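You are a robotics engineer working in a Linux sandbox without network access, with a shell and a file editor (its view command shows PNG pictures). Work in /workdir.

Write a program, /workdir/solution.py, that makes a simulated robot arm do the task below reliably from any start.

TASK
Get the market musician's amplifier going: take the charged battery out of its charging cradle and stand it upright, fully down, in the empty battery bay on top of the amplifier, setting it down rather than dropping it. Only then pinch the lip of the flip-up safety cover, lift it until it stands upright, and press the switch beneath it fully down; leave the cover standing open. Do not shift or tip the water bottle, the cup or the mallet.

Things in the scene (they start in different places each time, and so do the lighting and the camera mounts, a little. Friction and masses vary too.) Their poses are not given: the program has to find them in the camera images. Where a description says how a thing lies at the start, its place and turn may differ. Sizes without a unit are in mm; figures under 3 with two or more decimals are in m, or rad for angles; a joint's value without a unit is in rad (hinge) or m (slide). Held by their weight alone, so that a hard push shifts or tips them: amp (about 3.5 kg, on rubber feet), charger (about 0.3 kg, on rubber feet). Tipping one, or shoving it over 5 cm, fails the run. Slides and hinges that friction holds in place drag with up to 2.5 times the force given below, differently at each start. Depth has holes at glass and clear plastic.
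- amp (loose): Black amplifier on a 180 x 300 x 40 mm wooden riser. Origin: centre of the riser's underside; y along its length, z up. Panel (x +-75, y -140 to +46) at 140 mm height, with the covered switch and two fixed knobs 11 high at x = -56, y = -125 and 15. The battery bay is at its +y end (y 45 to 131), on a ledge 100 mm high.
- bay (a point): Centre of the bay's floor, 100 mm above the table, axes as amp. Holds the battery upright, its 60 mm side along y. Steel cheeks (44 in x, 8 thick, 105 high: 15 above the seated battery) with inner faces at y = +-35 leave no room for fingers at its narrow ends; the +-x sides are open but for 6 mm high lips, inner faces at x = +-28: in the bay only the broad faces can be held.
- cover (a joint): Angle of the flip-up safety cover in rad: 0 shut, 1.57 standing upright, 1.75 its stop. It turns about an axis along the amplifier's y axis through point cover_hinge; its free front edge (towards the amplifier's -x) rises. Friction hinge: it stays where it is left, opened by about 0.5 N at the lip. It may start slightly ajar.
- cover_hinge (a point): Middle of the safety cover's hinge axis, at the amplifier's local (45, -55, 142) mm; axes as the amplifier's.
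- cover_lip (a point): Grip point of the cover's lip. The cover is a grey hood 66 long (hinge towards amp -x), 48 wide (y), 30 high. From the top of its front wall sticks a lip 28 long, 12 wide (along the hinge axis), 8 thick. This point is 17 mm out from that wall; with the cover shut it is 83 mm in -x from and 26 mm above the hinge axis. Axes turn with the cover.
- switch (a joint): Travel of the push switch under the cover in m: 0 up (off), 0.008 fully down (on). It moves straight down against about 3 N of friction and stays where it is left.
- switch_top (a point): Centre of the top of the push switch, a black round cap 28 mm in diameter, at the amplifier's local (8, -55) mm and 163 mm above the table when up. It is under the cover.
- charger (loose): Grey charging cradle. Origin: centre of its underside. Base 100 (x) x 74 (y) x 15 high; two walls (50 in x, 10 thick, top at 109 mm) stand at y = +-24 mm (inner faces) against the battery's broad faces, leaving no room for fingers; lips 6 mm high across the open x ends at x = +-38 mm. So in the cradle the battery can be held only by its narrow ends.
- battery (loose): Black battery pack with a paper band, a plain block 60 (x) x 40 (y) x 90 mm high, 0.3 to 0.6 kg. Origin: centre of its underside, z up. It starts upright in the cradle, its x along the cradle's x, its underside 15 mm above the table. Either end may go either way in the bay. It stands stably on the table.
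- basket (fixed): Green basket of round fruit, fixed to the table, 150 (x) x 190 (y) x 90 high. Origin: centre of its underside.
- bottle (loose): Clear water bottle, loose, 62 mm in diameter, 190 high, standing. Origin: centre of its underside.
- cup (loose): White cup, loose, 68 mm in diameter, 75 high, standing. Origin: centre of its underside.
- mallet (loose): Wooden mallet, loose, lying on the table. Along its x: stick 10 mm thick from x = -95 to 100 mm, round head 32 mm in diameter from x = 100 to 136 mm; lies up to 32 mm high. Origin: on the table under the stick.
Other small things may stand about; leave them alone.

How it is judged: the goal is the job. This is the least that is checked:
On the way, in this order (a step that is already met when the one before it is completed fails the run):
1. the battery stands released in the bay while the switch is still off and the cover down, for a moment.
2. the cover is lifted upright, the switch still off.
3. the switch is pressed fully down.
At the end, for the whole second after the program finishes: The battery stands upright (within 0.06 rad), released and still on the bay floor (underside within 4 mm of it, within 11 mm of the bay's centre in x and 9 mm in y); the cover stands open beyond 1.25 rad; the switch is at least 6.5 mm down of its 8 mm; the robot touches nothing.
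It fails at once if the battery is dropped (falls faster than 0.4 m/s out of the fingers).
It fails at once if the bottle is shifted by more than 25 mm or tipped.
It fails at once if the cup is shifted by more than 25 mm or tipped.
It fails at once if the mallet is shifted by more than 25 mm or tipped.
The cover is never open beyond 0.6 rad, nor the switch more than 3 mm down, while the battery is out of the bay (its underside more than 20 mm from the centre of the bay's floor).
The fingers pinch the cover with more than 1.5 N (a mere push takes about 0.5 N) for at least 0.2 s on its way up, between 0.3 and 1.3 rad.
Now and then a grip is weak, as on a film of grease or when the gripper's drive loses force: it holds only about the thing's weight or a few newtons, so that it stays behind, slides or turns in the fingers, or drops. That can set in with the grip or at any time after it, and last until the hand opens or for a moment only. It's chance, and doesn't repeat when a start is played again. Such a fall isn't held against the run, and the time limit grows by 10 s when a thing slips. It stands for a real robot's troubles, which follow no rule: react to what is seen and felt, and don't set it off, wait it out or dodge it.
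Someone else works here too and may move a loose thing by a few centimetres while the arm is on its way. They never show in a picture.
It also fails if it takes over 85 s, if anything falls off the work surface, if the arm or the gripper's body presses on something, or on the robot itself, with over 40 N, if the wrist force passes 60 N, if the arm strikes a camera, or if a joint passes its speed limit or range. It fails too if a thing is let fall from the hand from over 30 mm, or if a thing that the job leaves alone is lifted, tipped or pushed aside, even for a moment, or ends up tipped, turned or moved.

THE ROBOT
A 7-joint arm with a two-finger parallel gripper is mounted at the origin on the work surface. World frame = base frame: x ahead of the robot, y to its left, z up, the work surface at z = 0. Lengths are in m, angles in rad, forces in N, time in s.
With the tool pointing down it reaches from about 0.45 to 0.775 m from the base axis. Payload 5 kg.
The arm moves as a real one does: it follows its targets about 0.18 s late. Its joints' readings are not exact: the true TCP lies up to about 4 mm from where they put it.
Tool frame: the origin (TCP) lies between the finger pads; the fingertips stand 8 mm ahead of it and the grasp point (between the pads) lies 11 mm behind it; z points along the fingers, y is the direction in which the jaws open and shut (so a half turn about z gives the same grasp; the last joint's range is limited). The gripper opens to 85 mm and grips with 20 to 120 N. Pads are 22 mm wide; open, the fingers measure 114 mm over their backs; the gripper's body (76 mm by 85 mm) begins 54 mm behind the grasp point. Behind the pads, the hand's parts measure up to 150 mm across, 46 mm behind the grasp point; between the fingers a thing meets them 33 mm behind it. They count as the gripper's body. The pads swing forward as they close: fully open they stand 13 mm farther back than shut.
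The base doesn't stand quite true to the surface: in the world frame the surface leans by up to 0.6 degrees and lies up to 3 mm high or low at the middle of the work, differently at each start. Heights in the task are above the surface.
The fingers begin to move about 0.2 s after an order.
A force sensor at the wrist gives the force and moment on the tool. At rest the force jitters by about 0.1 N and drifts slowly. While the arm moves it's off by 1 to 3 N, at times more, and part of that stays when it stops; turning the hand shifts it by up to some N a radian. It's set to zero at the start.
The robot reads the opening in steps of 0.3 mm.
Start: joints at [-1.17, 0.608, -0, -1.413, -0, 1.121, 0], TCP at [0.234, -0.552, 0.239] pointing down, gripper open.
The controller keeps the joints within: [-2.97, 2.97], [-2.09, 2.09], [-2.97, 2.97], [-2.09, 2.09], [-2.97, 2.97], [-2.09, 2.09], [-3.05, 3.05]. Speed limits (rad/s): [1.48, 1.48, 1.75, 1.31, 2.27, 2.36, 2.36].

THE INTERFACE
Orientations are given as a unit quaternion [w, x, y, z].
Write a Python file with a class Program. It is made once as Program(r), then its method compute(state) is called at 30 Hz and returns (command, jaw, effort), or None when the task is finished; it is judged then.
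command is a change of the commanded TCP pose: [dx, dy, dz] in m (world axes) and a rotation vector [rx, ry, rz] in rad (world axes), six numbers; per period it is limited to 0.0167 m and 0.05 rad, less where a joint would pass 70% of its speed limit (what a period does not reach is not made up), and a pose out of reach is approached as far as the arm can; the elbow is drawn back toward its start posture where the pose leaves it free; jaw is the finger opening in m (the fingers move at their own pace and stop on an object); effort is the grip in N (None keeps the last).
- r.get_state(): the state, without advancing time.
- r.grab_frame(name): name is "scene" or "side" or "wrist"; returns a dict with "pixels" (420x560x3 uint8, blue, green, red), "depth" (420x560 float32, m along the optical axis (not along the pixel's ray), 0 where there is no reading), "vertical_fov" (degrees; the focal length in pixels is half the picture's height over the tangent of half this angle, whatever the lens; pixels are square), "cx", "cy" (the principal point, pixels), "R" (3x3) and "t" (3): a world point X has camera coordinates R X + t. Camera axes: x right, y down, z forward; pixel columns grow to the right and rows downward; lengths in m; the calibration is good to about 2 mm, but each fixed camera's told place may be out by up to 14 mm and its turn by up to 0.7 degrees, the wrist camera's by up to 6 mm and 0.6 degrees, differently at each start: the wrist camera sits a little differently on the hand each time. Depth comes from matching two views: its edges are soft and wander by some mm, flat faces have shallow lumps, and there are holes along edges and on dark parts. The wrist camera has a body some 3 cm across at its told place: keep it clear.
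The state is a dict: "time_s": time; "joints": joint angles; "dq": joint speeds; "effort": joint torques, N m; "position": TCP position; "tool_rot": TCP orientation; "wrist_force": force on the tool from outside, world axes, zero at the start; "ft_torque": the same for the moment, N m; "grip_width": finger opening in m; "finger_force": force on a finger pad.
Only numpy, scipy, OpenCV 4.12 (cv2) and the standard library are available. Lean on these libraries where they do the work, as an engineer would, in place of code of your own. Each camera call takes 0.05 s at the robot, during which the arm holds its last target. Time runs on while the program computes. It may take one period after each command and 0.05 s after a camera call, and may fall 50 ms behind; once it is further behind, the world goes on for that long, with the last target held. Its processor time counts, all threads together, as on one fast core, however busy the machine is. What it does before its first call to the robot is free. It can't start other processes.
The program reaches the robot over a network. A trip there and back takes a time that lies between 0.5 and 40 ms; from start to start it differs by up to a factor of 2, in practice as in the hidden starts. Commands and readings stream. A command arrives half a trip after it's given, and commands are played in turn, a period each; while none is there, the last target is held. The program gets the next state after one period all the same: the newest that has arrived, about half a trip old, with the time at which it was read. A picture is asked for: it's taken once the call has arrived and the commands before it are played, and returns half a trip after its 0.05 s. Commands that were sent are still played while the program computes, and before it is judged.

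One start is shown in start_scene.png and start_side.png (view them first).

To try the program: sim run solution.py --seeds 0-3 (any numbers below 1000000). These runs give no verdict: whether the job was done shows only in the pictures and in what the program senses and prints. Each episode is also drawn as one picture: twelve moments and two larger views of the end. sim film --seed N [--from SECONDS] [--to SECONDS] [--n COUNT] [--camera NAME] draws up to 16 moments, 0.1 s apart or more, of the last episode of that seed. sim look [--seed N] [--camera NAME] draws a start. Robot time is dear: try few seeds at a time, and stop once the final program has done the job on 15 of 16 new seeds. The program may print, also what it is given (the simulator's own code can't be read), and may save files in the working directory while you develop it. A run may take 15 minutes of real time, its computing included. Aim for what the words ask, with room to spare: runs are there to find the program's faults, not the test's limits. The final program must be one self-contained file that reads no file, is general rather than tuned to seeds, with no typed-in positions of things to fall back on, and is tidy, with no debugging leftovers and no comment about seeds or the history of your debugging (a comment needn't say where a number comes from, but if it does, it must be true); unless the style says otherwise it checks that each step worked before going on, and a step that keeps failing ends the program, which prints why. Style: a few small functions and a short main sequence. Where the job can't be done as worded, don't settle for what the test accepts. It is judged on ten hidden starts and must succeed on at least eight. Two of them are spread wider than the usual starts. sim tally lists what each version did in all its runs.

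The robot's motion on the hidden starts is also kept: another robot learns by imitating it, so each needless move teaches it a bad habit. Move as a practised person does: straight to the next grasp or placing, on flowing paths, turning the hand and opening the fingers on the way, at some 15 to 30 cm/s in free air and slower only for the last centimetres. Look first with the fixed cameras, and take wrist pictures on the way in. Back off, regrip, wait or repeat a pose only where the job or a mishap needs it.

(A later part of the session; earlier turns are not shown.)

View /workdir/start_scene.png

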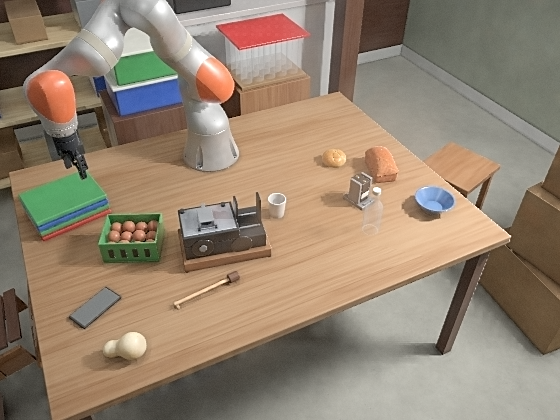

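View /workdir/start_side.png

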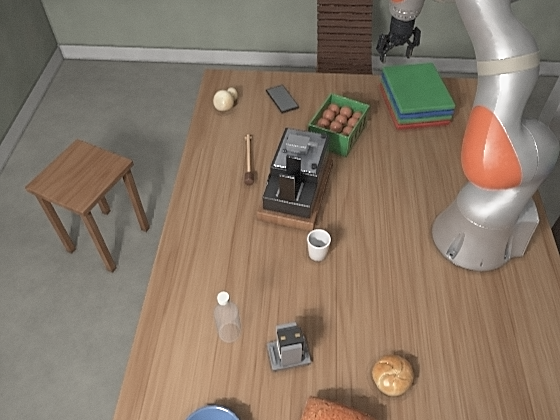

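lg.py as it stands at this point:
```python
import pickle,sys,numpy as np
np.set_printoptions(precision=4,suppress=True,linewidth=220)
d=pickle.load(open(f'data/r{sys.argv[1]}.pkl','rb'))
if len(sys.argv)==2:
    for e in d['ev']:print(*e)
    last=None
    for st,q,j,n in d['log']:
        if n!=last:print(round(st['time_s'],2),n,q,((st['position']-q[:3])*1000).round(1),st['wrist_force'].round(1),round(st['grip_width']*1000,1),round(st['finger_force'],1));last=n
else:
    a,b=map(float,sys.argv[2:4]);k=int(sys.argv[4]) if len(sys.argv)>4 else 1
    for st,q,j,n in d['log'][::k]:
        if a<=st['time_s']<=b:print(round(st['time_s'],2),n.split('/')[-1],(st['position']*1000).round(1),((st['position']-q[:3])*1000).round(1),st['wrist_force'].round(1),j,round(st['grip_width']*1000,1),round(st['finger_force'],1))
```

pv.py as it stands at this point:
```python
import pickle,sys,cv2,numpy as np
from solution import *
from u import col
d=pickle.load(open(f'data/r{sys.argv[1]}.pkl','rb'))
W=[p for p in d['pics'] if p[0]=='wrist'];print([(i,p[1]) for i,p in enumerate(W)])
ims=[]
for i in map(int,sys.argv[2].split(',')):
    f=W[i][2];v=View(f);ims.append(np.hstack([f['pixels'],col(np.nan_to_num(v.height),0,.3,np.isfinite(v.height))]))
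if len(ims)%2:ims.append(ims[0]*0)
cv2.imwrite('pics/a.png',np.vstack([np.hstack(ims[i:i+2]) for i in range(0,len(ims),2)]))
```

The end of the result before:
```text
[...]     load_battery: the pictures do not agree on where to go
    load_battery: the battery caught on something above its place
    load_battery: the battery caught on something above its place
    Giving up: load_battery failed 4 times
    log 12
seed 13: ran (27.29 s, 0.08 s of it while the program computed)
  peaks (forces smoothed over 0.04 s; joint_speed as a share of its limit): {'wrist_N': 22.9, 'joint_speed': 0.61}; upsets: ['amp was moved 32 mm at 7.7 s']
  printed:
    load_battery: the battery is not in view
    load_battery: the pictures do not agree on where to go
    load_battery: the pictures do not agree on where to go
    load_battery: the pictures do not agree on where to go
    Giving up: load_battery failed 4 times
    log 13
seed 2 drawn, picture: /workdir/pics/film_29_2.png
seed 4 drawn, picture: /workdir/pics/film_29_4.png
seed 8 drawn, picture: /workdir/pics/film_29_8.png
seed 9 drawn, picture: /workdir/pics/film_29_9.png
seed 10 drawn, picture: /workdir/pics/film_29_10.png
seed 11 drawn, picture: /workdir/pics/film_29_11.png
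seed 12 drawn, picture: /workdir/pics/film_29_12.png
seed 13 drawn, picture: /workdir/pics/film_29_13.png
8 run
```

```bash
cd /workdir; python3 lg.py 12 | grep -E "see_" | head -40; python3 lg.py 7 | head -60;  python3 pv.py 12 5,6,7,8
```

View /workdir/pics/a.png

```bash
cd /workdir; python3 lg.py 14 | grep -v see_amp | grep -v see_held| head -50;  python3 lg.py 13 | grep -v see_amp| grep -v see_held| head -24
```

```text
1.65 see_cradled_battery [ 0.4254 -0.2969  0.0184  2.6526] 0.004
2.4417 see_cradled_battery [ 0.4254 -0.2962  0.0184  2.668 ] 0.012
5.1667 see_held_battery [-0.0001  0.0171  0.0073] 0.004
10.4667 see_held_battery [0.0002 0.0173 0.0131] 0.004
10.4667 see_amp [ 0.5957 -0.0352  0.0035 -0.1853] 0.004
10.925 see_held_battery [0.0002 0.0173 0.014 ] 0.004
10.925 see_amp [ 0.5962 -0.0347  0.0038 -0.1757] 0.004
11.9583 see_held_battery [0.0127 0.0171 0.0352] 0.008
11.9583 see_amp [ 0.5951 -0.034   0.0038 -0.179 ] 0.004
12.3583 see_held_battery [0.0183 0.0166 0.055 ] 0.008
12.3583 see_amp [ 0.5954 -0.0339  0.0038 -0.1788] 0.004
12.725 see_held_battery [0.0205 0.016  0.0851] 0.008
12.725 see_amp [ 0.5962 -0.028   0.0037 -0.1802] 0.005
13.0917 see_held_battery [0.0217 0.0154 0.1133] 0.007
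13.0917 see_amp [ 0.597  -0.0225  0.0037 -0.1784] 0.004
14.7167 see_held_battery [0.0031 0.0172 0.0747] 0.008
14.7167 see_amp [ 0.5982 -0.0209  0.0038 -0.1869] 0.004
15.25 see_held_battery [0.0031 0.0173 0.075 ] 0.004
15.25 see_amp [ 0.5984 -0.021   0.0038 -0.1863] 0.008
16.2833 see_held_battery [0.0156 0.0163 0.094 ] 0.008
16.2833 see_amp [ 0.5977 -0.0203  0.0037 -0.1787] 0.004
16.6833 see_held_battery [0.0211 0.0153 0.1195] 0.007
16.6833 see_amp [ 0.5976 -0.0201  0.0037 -0.1765] 0.006
17.05 see_held_battery [0.023  0.0147 0.1398] 0.007
17.05 see_amp [ 0.5982 -0.014   0.0036 -0.1766] 0.004
17.4167 see_held_battery [0.0238 0.0144 0.1539] 0.008
17.4167 see_amp [ 0.5987 -0.0085  0.0036 -0.1787] 0.008
19.05 see_held_battery [0.0058 0.017  0.1346] 0.004
19.05 see_amp [ 0.5999 -0.0066  0.0037 -0.1807] 0.008
19.5833 see_held_battery [0.0057 0.017  0.1343] 0.008
19.5833 see_amp [ 0.5999 -0.0072  0.0036 -0.1848] 0.004
20.6083 see_held_battery [0.0177 0.0154 0.1522] 0.004
20.6083 see_amp [ 0.5992 -0.0059  0.0035 -0.1767] 0.008
21.0083 see_held_battery [0.0226 0.0146 0.1566] 0.008
21.0083 see_amp [ 0.5991 -0.0059  0.0036 -0.1785] 0.004
22.9083 see_held_battery [0.0066 0.0169 0.1538] 0.004
22.9083 see_amp [ 0.6009  0.0009  0.0036 -0.1834] 0.008
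23.4083 see_held_battery [0.0066 0.0169 0.1546] 0.004
23.4083 see_amp [ 0.6011  0.0009  0.0036 -0.1791] 0.004
24.4417 see_held_battery [0.0188 0.015  0.1717] 0.008
0.0 survey_cradle [ 0.464  -0.3155  0.     -0.2952] 0.036
0.0 camera_offset [ 0.0046 -0.0015  0.0005] 0.008
1.6583 see_cradled_battery [ 0.4552 -0.3331  0.013   2.7758] 0.008
2.4833 see_cradled_battery [ 0.4565 -0.3327  0.0132  2.7595] 0.008
5.0417 see_held_battery [-0.0004  0.017   0.0005] 0.004
10.4417 see_held_battery [0.0002 0.0171 0.0052] 0.004
10.4417 see_amp [ 0.6649  0.0566  0.002  -0.2334] 0.004
10.9333 see_held_battery [0.0002 0.0172 0.0046] 0.004
10.9333 see_amp [ 0.6653  0.057   0.0021 -0.2357] 0.004
11.9667 see_held_battery [0.0124 0.0171 0.0176] 0.008
11.9667 see_amp [ 0.6654  0.0578  0.002  -0.2303] 0.004
13.9333 see_held_battery [0.0002 0.0171 0.0032] 0.005
13.9333 see_amp [ 0.6827  0.0514  0.0021 -0.2366] 0.004
14.4917 see_held_battery [0.0002 0.0172 0.0041] 0.004
14.4917 see_amp [ 0.6825  0.0512  0.0022 -0.2351] 0.004
15.525 see_held_battery [0.0127 0.0171 0.0199] 0.004
15.525 see_amp [ 0.6829  0.0517  0.0021 -0.2343] 0.004
15.925 see_held_battery [0.0182 0.0167 0.0391] 0.008
15.925 see_amp [ 0.6829  0.052   0.0021 -0.2339] 0.004
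16.2833 see_held_battery [0.0192 0.0166 0.0449] 0.008
16.2833 see_amp [ 0.6851  0.0585  0.0021 -0.2314] 0.004
16.65 see_held_battery [0.0203 0.0161 0.069 ] 0.008
16.65 see_amp [ 0.686   0.0638  0.0022 -0.2335] 0.004
18.3167 see_held_battery [0.0014 0.0171 0.0315] 0.004
18.3167 see_amp [ 0.6864  0.0656  0.0022 -0.2325] 0.003
18.8417 see_held_battery [0.0015 0.0172 0.0333] 0.004
18.8417 see_amp [ 0.6866  0.0653  0.0022 -0.2385] 0.004
19.875 see_held_battery [0.0137 0.0168 0.0497] 0.008
19.875 see_amp [ 0.6867  0.0662  0.0022 -0.2334] 0.005
20.275 see_held_battery [0.0189 0.0162 0.0648] 0.008
20.275 see_amp [ 0.6868  0.0664  0.0022 -0.2351] 0.004
20.6333 see_held_battery [0.0209 0.0158 0.0808] 0.008
20.6333 see_amp [ 0.6882  0.0719  0.0022 -0.2356] 0.004
21.0 see_held_battery [0.0217 0.0155 0.095 ] 0.009
21.0 see_amp [ 0.6893  0.0773  0.0022 -0.2365] 0.004
22.7 see_held_battery [0.0032 0.0171 0.0652] 0.004
22.7 see_amp [ 0.6896  0.0791  0.0023 -0.2358] 0.004
23.2333 see_held_battery [0.0031 0.017  0.0636] 0.004
23.2333 see_amp [ 0.6897  0.0789  0.0023 -0.2391] 0.005
24.2667 see_held_battery [0.0155 0.0162 0.0815] 0.007
24.2667 see_amp [ 0.6899  0.0796  0.0022 -0.2363] 0.007
24.6583 see_held_battery [0.0205 0.0155 0.0969] 0.008
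24.6583 see_amp [ 0.6897  0.0799  0.0023 -0.2389] 0.004
25.025 see_held_battery [0.0223 0.0151 0.1102] 0.008
25.025 see_amp [ 0.6913  0.0855  0.0023 -0.2396] 0.004
25.3917 see_held_battery [0.0229 0.0148 0.122 ] 0.008
25.3917 see_amp [ 0.6927  0.0912  0.0023 -0.2368] 0.004
0.0 load_battery/pick_battery/approach/run [ 0.2341 -0.5524  0.2394 -1.17    0.    ] [-0.   0.  -0.1] [0. 0. 0.] 85.5 0.0
2.48 load_battery/pick_battery/run [ 0.4553 -0.333   0.1253 -1.9377  0.    ] [ 2.   3.8 16.2] [-0.4 -0.6 -0.7] 80.1 0.0
3.25 load_battery/pick_battery [ 0.4565 -0.3327  0.0752 -1.9529  0.    ] [-0.   0.   7.5] [-0.4 -0.5 -0.8] 80.1 0.0
3.28 load_battery/pick_battery/take_battery/grip/wait [ 0.4565 -0.3327  0.0752 -1.9529  0.    ] [-0.1  0.   5.5] [-0.1 -0.4 -1.1] 80.1 0.0
3.64 load_battery/regrip_battery/approach/run [ 0.4565 -0.3327  0.0753 -1.9529  0.    ] [ 0.1 -0.1  0.2] [-1.6  0.7  9. ] 59.7 25.6
5.04 load_battery/regrip_battery/set_down/press_down/wait [ 0.4652 -0.1566  0.1051 -2.2639  0.    ] [  4.1 -35.2  47.4] [-1.3  0.7 -3.4] 59.7 27.8
6.21 load_battery/regrip_battery/release/wait [ 0.4646 -0.1553  0.0611 -2.2669  0.    ] [0. 0. 0.] [-2.6 -0.8  5. ] 59.7 28.6
6.58 load_battery/regrip_battery/run [ 0.4647 -0.1553  0.0611 -2.2657  0.    ] [-0. -0. -0.] [-0.3 -0.5 -0.1] 80.4 0.0
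7.94 load_battery/regrip_battery/take_battery/grip/wait [ 0.465  -0.155   0.0611 -0.6961  0.    ] [-0.1  0.  -0.1] [-0.4 -0.1  0.2] 84.9 0.0
8.47 load_battery/seat_battery/approach/run [ 0.465  -0.155   0.0612 -0.6961  0.    ] [-0.  -0.  -0.1] [-0.2  0.9 15.3] 39.6 20.4
12.33 back_off/wait [ 0.6861  0.1443  0.1746 -1.8019  0.    ] [0. 0. 0.] [ -6.7 -24.7   2.5] 39.6 26.4
13.73 load_battery/seat_battery/approach/run [ 0.6861  0.1444  0.2933 -1.8019  0.    ] [ 0.1 -0.  -7.8] [-0.3 -0.4 -2.6] 39.6 26.3
16.65 back_off/wait [ 0.7076  0.1548  0.1741 -1.8025 -0.0443] [0. 0. 0.] [ -4.9 -19.3  -3.3] 39.6 25.7
[(0, 0.0), (1, 1.65), (2, 2.4417), (3, 5.1667), (4, 10.4667), (5, 10.925), (6, 11.9583), (7, 12.3583), (8, 12.725), (9, 13.0917), (10, 14.7167), (11, 15.25), (12, 16.2833), (13, 16.6833), (14, 17.05), (15, 17.4167), (16, 19.05), (17, 19.5833), (18, 20.6083), (19, 21.0083), (20, 22.9083), (21, 23.4083), (22, 24.4417), (23, 24.8333)]
```

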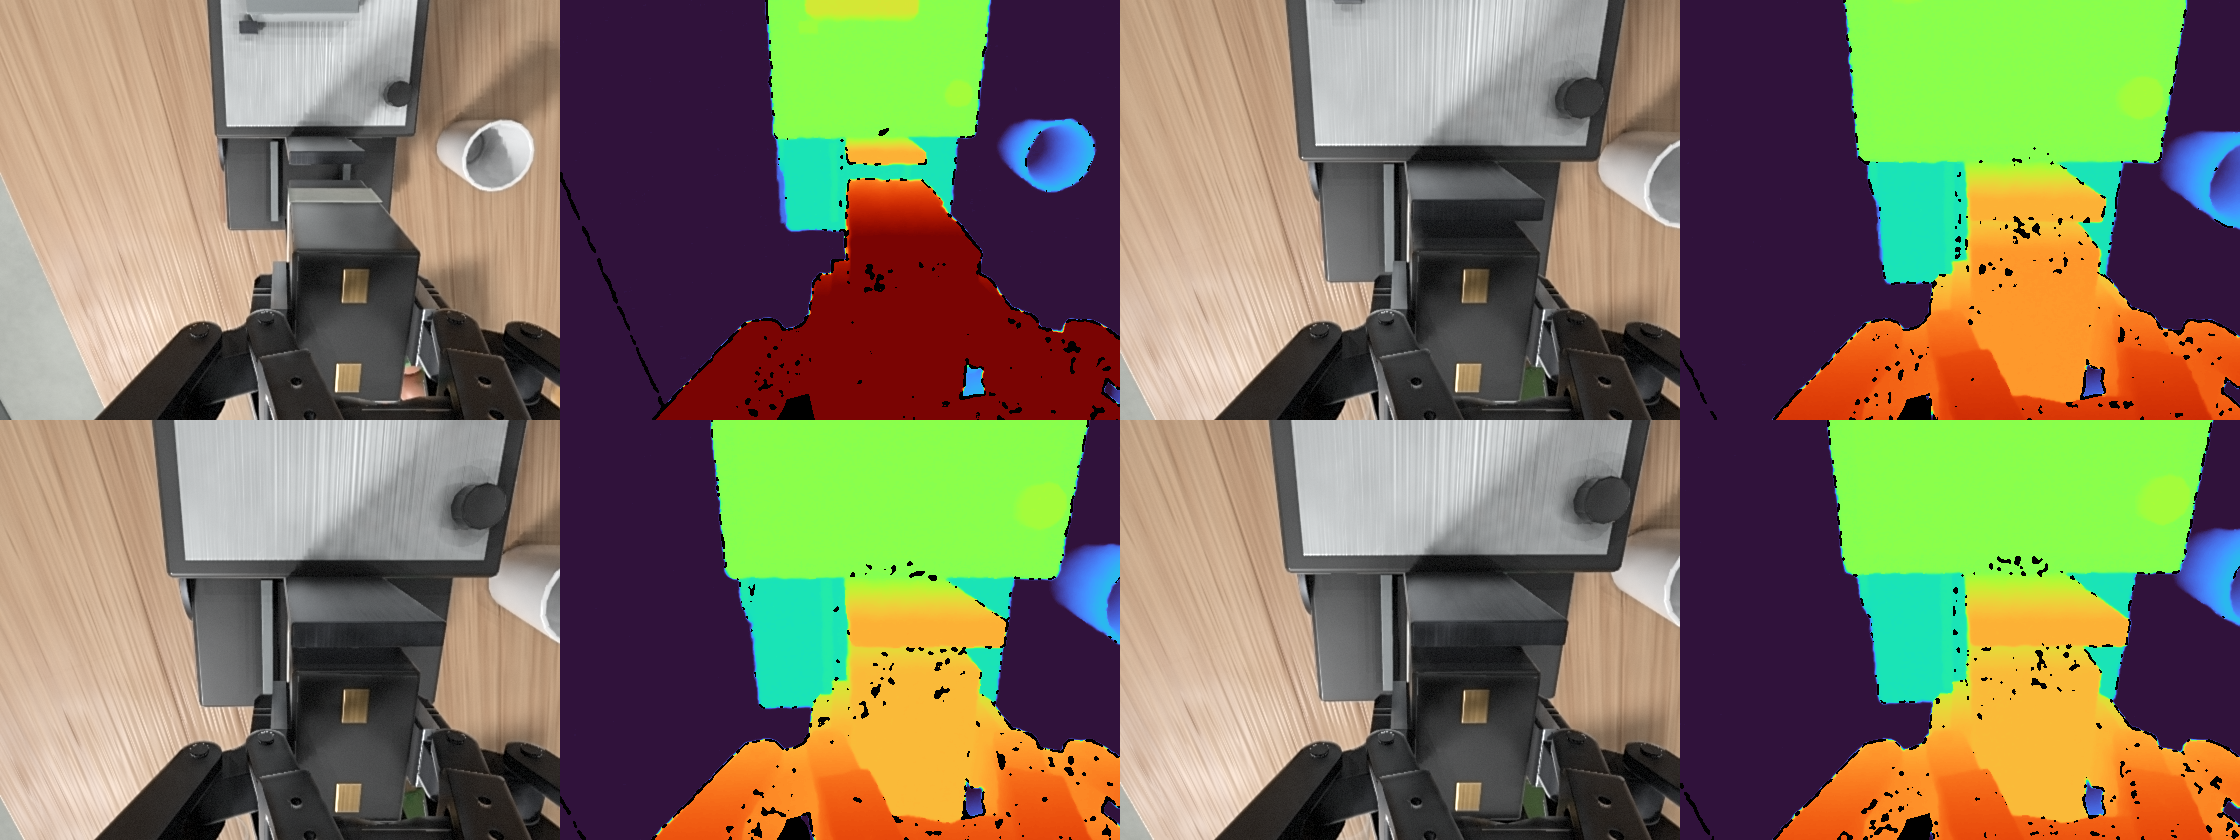

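```text
0.0 survey_cradle [0.3632 0.4085 0.     2.6328] 0.036
0.0 camera_offset [ 0.0045 -0.0018 -0.0003] 0.008
4.6917 see_cradled_battery [0.3698 0.4165 0.0122 2.7119] 0.008
5.525 see_cradled_battery [0.3691 0.4178 0.0124 2.7085] 0.01
8.4333 see_cradled_battery [0.3677 0.4189 0.0125 2.7012] 0.008
8.7 see_cradled_battery [0.3675 0.4186 0.0125 2.7121] 0.008
9.1 see_cradled_battery [0.3677 0.4186 0.0125 2.7245] 0.015
27.4333 see_cover 0.0154916119672012 0.004
28.0667 see_cover 0.012853651067915606 0.004
32.1667 see_cover 1.5479945344362696 0.004
0.0 load_battery/pick_battery/approach/run [ 0.2342 -0.5524  0.2393 -1.1698  0.    ] [-0.1 -0.  -0. ] [0. 0. 0.] 85.5 0.0
5.53 load_battery/pick_battery/run [0.3697 0.4166 0.1244 1.1405 0.    ] [-1.4 -1.9 17.4] [ 1.1  1.  -0.4] 80.1 0.0
6.29 load_battery/pick_battery [0.3691 0.4178 0.0744 1.1377 0.    ] [-0.  0.  8.] [ 0.3  0.6 -0.9] 80.1 0.0
6.33 load_battery/pick_battery/take_battery/grip/wait [0.3691 0.4178 0.0744 1.1377 0.    ] [-0.1 -0.   5.9] [ 0.8  0.3 -0.9] 80.1 0.0
6.67 load_battery/regrip_battery/approach/run [0.3691 0.4178 0.0745 1.1377 0.    ] [-0.1  0.   0.1] [ 2.3 -2.8 20.7] 59.7 24.9
7.17 back_off/wait [0.3692 0.4178 0.1538 1.1377 0.    ] [  0.3   0.  -37.7] [ 0.1  0.8 -0.7] 51.2 0.0
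7.37 back_off/release/wait [0.3695 0.4178 0.1161 1.1377 0.    ] [ 0.4  0.6 24.8] [0.5 0.9 3.2] 19.8 0.0
7.87 back_off/wait [0.3695 0.4178 0.1161 1.1377 0.    ] [-0.  -0.   0.2] [0.6 0.5 0. ] 40.8 0.0
8.43 load_battery/pick_battery/approach/run [0.3694 0.4179 0.1469 1.1376 0.    ] [ 0.1  0.1 -7.1] [-0.   0.5  0.8] 44.7 0.0
9.1 load_battery/pick_battery/run [0.3675 0.4186 0.1247 1.1421 0.    ] [0.3 0.1 8.1] [ 0.4  0.2 -0. ] 80.1 0.0
9.87 load_battery/pick_battery [0.3677 0.4186 0.0745 1.1537 0.    ] [-0. -0.  8.] [ 0.4  0.8 -0.3] 80.1 0.0
9.9 load_battery/pick_battery/take_battery/grip/wait [0.3677 0.4186 0.0745 1.1537 0.    ] [-0.  -0.   5.9] [ 0.   0.3 -0.5] 80.1 0.0
10.24 load_battery/regrip_battery/approach/run [0.3677 0.4186 0.0746 1.1537 0.    ] [-0.1  0.   0.1] [ 3.3 -2.1 20.8] 59.7 24.3
11.71 load_battery/regrip_battery/set_down/press_down/wait [0.5194 0.464  0.1051 0.8847 0.    ] [-36.   -7.3  50.8] [ 1.7  0.7 -4. ] 59.7 28.0
13.07 load_battery/regrip_battery/release/wait [0.5248 0.4648 0.0608 0.8753 0.    ] [0. 0. 0.] [-0.7  0.3  2.4] 59.7 28.8
13.44 load_battery/regrip_battery/run [0.5248 0.4648 0.0608 0.8742 0.    ] [-0. -0. -0.] [ 0.6  0.7 -0. ] 79.2 0.0
14.81 load_battery/regrip_battery/take_battery/grip/wait [ 0.525   0.465   0.0609 -0.6954  0.    ] [-0. -0. -0.] [0.1 0.6 0.2] 84.9 0.0
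15.38 load_battery/seat_battery/approach/run [ 0.525   0.465   0.061  -0.6954  0.    ] [0. 0. 0.] [ 0.4 -0.7  1.7] 39.6 26.6
19.98 back_off/wait [ 0.586   0.0646  0.1731 -1.8383 -0.0738] [ 0. -0.  0.] [ -5.2 -16.1  -0.9] 39.6 25.8
21.46 load_battery/seat_battery/approach/run [ 0.586   0.0647  0.2929 -1.8383 -0.0739] [ 0.1 -0.1 -8.5] [-0.1 -0.3 -2.9] 39.6 25.7
23.59 load_battery/seat_battery/set_down/press_down/wait [ 0.5891  0.0743  0.1734 -1.8399 -0.0841] [-2.2 -8.3  0.5] [-0.1 -0.  -4.5] 39.6 25.7
25.07 load_battery/seat_battery/release/wait [ 0.5902  0.0779  0.1625 -1.8381 -0.1013] [ 0. -0.  0.] [ -5.8 -15.1   4.6] 39.6 26.9
25.4 load_battery/seat_battery/run [ 0.5902  0.0779  0.1626 -1.8381 -0.1013] [ 0.   0.1 -0.1] [-0.5 -0.4  0. ] 55.5 0.0
25.9 open_cover/approach/run [ 0.5902  0.0778  0.232  -1.8376 -0.1013] [  0.3   0.1 -30.4] [-0.8  0.   0.4] 62.0 0.0
28.07 open_cover/run [ 0.5101 -0.0584  0.1992 -0.2693 -0.    ] [-0.1 -2.7 16.1] [-0.1  0.2  0.5] 34.0 0.0
28.7 open_cover/grip/wait [ 0.5102 -0.058   0.1685 -0.27    0.    ] [ 0. -0.  7.] [ 0.6  0.1 -0.8] 34.0 0.0
29.1 open_cover/run [ 0.5102 -0.058   0.1686 -0.27    0.    ] [0.2 0.7 0.1] [2.4 9.5 1.2] 11.3 25.0
31.1 open_cover/release/wait [ 0.6256 -0.09    0.2231 -0.27    0.    ] [-4.8  1.2  2.1] [-0.8 -1.6  9.4] 11.3 25.5
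31.4 open_cover/run [ 0.6256 -0.09    0.2231 -0.27    0.    ] [-0.2  0.   0.1] [0.2 0.2 0.1] 22.1 0.0
32.17 press_switch/press_down/wait [ 0.5564 -0.0708  0.2304 -0.27    0.    ] [16.7 -4.4 -1.5] [-0.2  0.3  0.6] 28.0 0.0
34.44 press_switch/wait [ 0.5568 -0.0725  0.1628 -0.2692  0.    ] [ 0.  -0.  -0.1] [-2.9  0.2 14.9] 0.0 7.4
35.04  [ 0.5567 -0.0724  0.2355 -0.2692  0.    ] [  0.5  -0.1 -15.3] [0.6 0.7 1.6] 0.0 0.0
0.0 survey_cradle [ 0.5668 -0.3499  0.      2.3209] 0.039
0.0 camera_offset [ 0.0003 -0.0037  0.0034] 0.012
1.9333 see_cradled_battery None 0.004
2.7667 see_cradled_battery [ 0.5739 -0.3551  0.0163 -0.8433] 0.008
3.3333 see_cradled_battery [ 0.5745 -0.3548  0.0162 -0.8206] 0.008
4.1667 see_cradled_battery [ 0.5743 -0.3551  0.0163 -0.8381] 0.008
0.0 load_battery/pick_battery/approach/run [ 0.2341 -0.5524  0.2394 -1.17    0.    ] [-0.   0.  -0.1] [0. 0. 0.] 85.5 0.0
1.93 back_off/wait [ 0.5525 -0.366   0.2144  0.6877  0.    ] [-27.7 -28.6  26.7] [ 0.6 -2.   1.5] 80.1 0.0
2.77 load_battery/pick_battery/approach/run [ 0.5248 -0.3945  0.2711  0.6878  0.    ] [ 0.1 -0.  -7. ] [ 1.  -0.4  0.9] 84.9 0.0
4.17 load_battery/pick_battery/run [ 0.5745 -0.3548  0.1284  0.7486  0.    ] [-0.1 -0.1 16.7] [ 1.5 -0.2 -1. ] 80.1 0.0
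4.93 load_battery/pick_battery [ 0.5743 -0.3551  0.0783  0.7327  0.    ] [-0.  0.  8.] [ 0.8 -0.8 -1. ] 80.1 0.0
4.97 load_battery/pick_battery/take_battery/grip/wait [ 0.5743 -0.3551  0.0783  0.7327  0.    ] [-0.   0.1  5.9] [ 0.9 -0.7 -0.8] 80.1 0.0
5.33 load_battery/regrip_battery/approach/run [ 0.5743 -0.3551  0.0784  0.7327  0.    ] [ 0.  -0.   0.2] [-0.9  0.3  6. ] 59.7 26.6
8.0 load_battery/regrip_battery/set_down/press_down/wait [0.4671 0.1026 0.1049 0.3222 0.    ] [ 23.8 -29.2  50.8] [ 0.9 -0.4 -3.3] 59.7 27.8
9.07 load_battery/regrip_battery/release/wait [0.4649 0.105  0.0643 0.319  0.    ] [0. 0. 0.] [-1.2 -2.3  9.1] 59.7 29.3
9.43 load_battery/regrip_battery/run [0.4649 0.105  0.0643 0.3178 0.    ] [-0.  0. -0.] [ 0.9 -0.8  0. ] 79.2 0.0
10.8 load_battery/regrip_battery/take_battery/grip/wait [ 0.465   0.105   0.064  -1.2518  0.    ] [-0.1 -0.  -0.1] [ 0.4  0.4 -0.1] 84.9 0.0
11.37 load_battery/seat_battery/approach/run [ 0.465   0.105   0.0641 -1.2518  0.    ] [ 0.1  0.  -0.1] [-0.4  0.1  3.5] 39.6 28.7
15.83 back_off/wait [ 0.6795  0.1494  0.1743 -1.7035 -0.0742] [0. 0. 0.] [ -2.4 -17.2   0.3] 39.6 28.3
17.29 load_battery/seat_battery/approach/run [ 0.6795  0.1495  0.2932 -1.7035 -0.0743] [ 0.1 -0.  -8.4] [ 0.6  0.5 -2.1] 39.6 27.8
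20.18 back_off/wait [ 0.6818  0.1639  0.1743 -1.7071 -0.1307] [0. 0. 0.] [ -2.1 -18.7  -0.4] 39.6 28.4
21.63 load_battery/seat_battery/approach/run [ 0.6818  0.164   0.2932 -1.7071 -0.1308] [ 0.1 -0.  -8.4] [ 0.5  0.4 -2.7] 39.6 27.8
24.52 back_off/wait [ 0.6837  0.1784  0.1744 -1.7035 -0.1626] [0. 0. 0.] [ -1.7 -18.    0.5] 39.6 28.6
25.98  [ 0.6837  0.1784  0.2931 -1.7035 -0.1626] [ 0.1  0.  -8.4] [ 0.5  0.3 -2.6] 39.6 27.9
```

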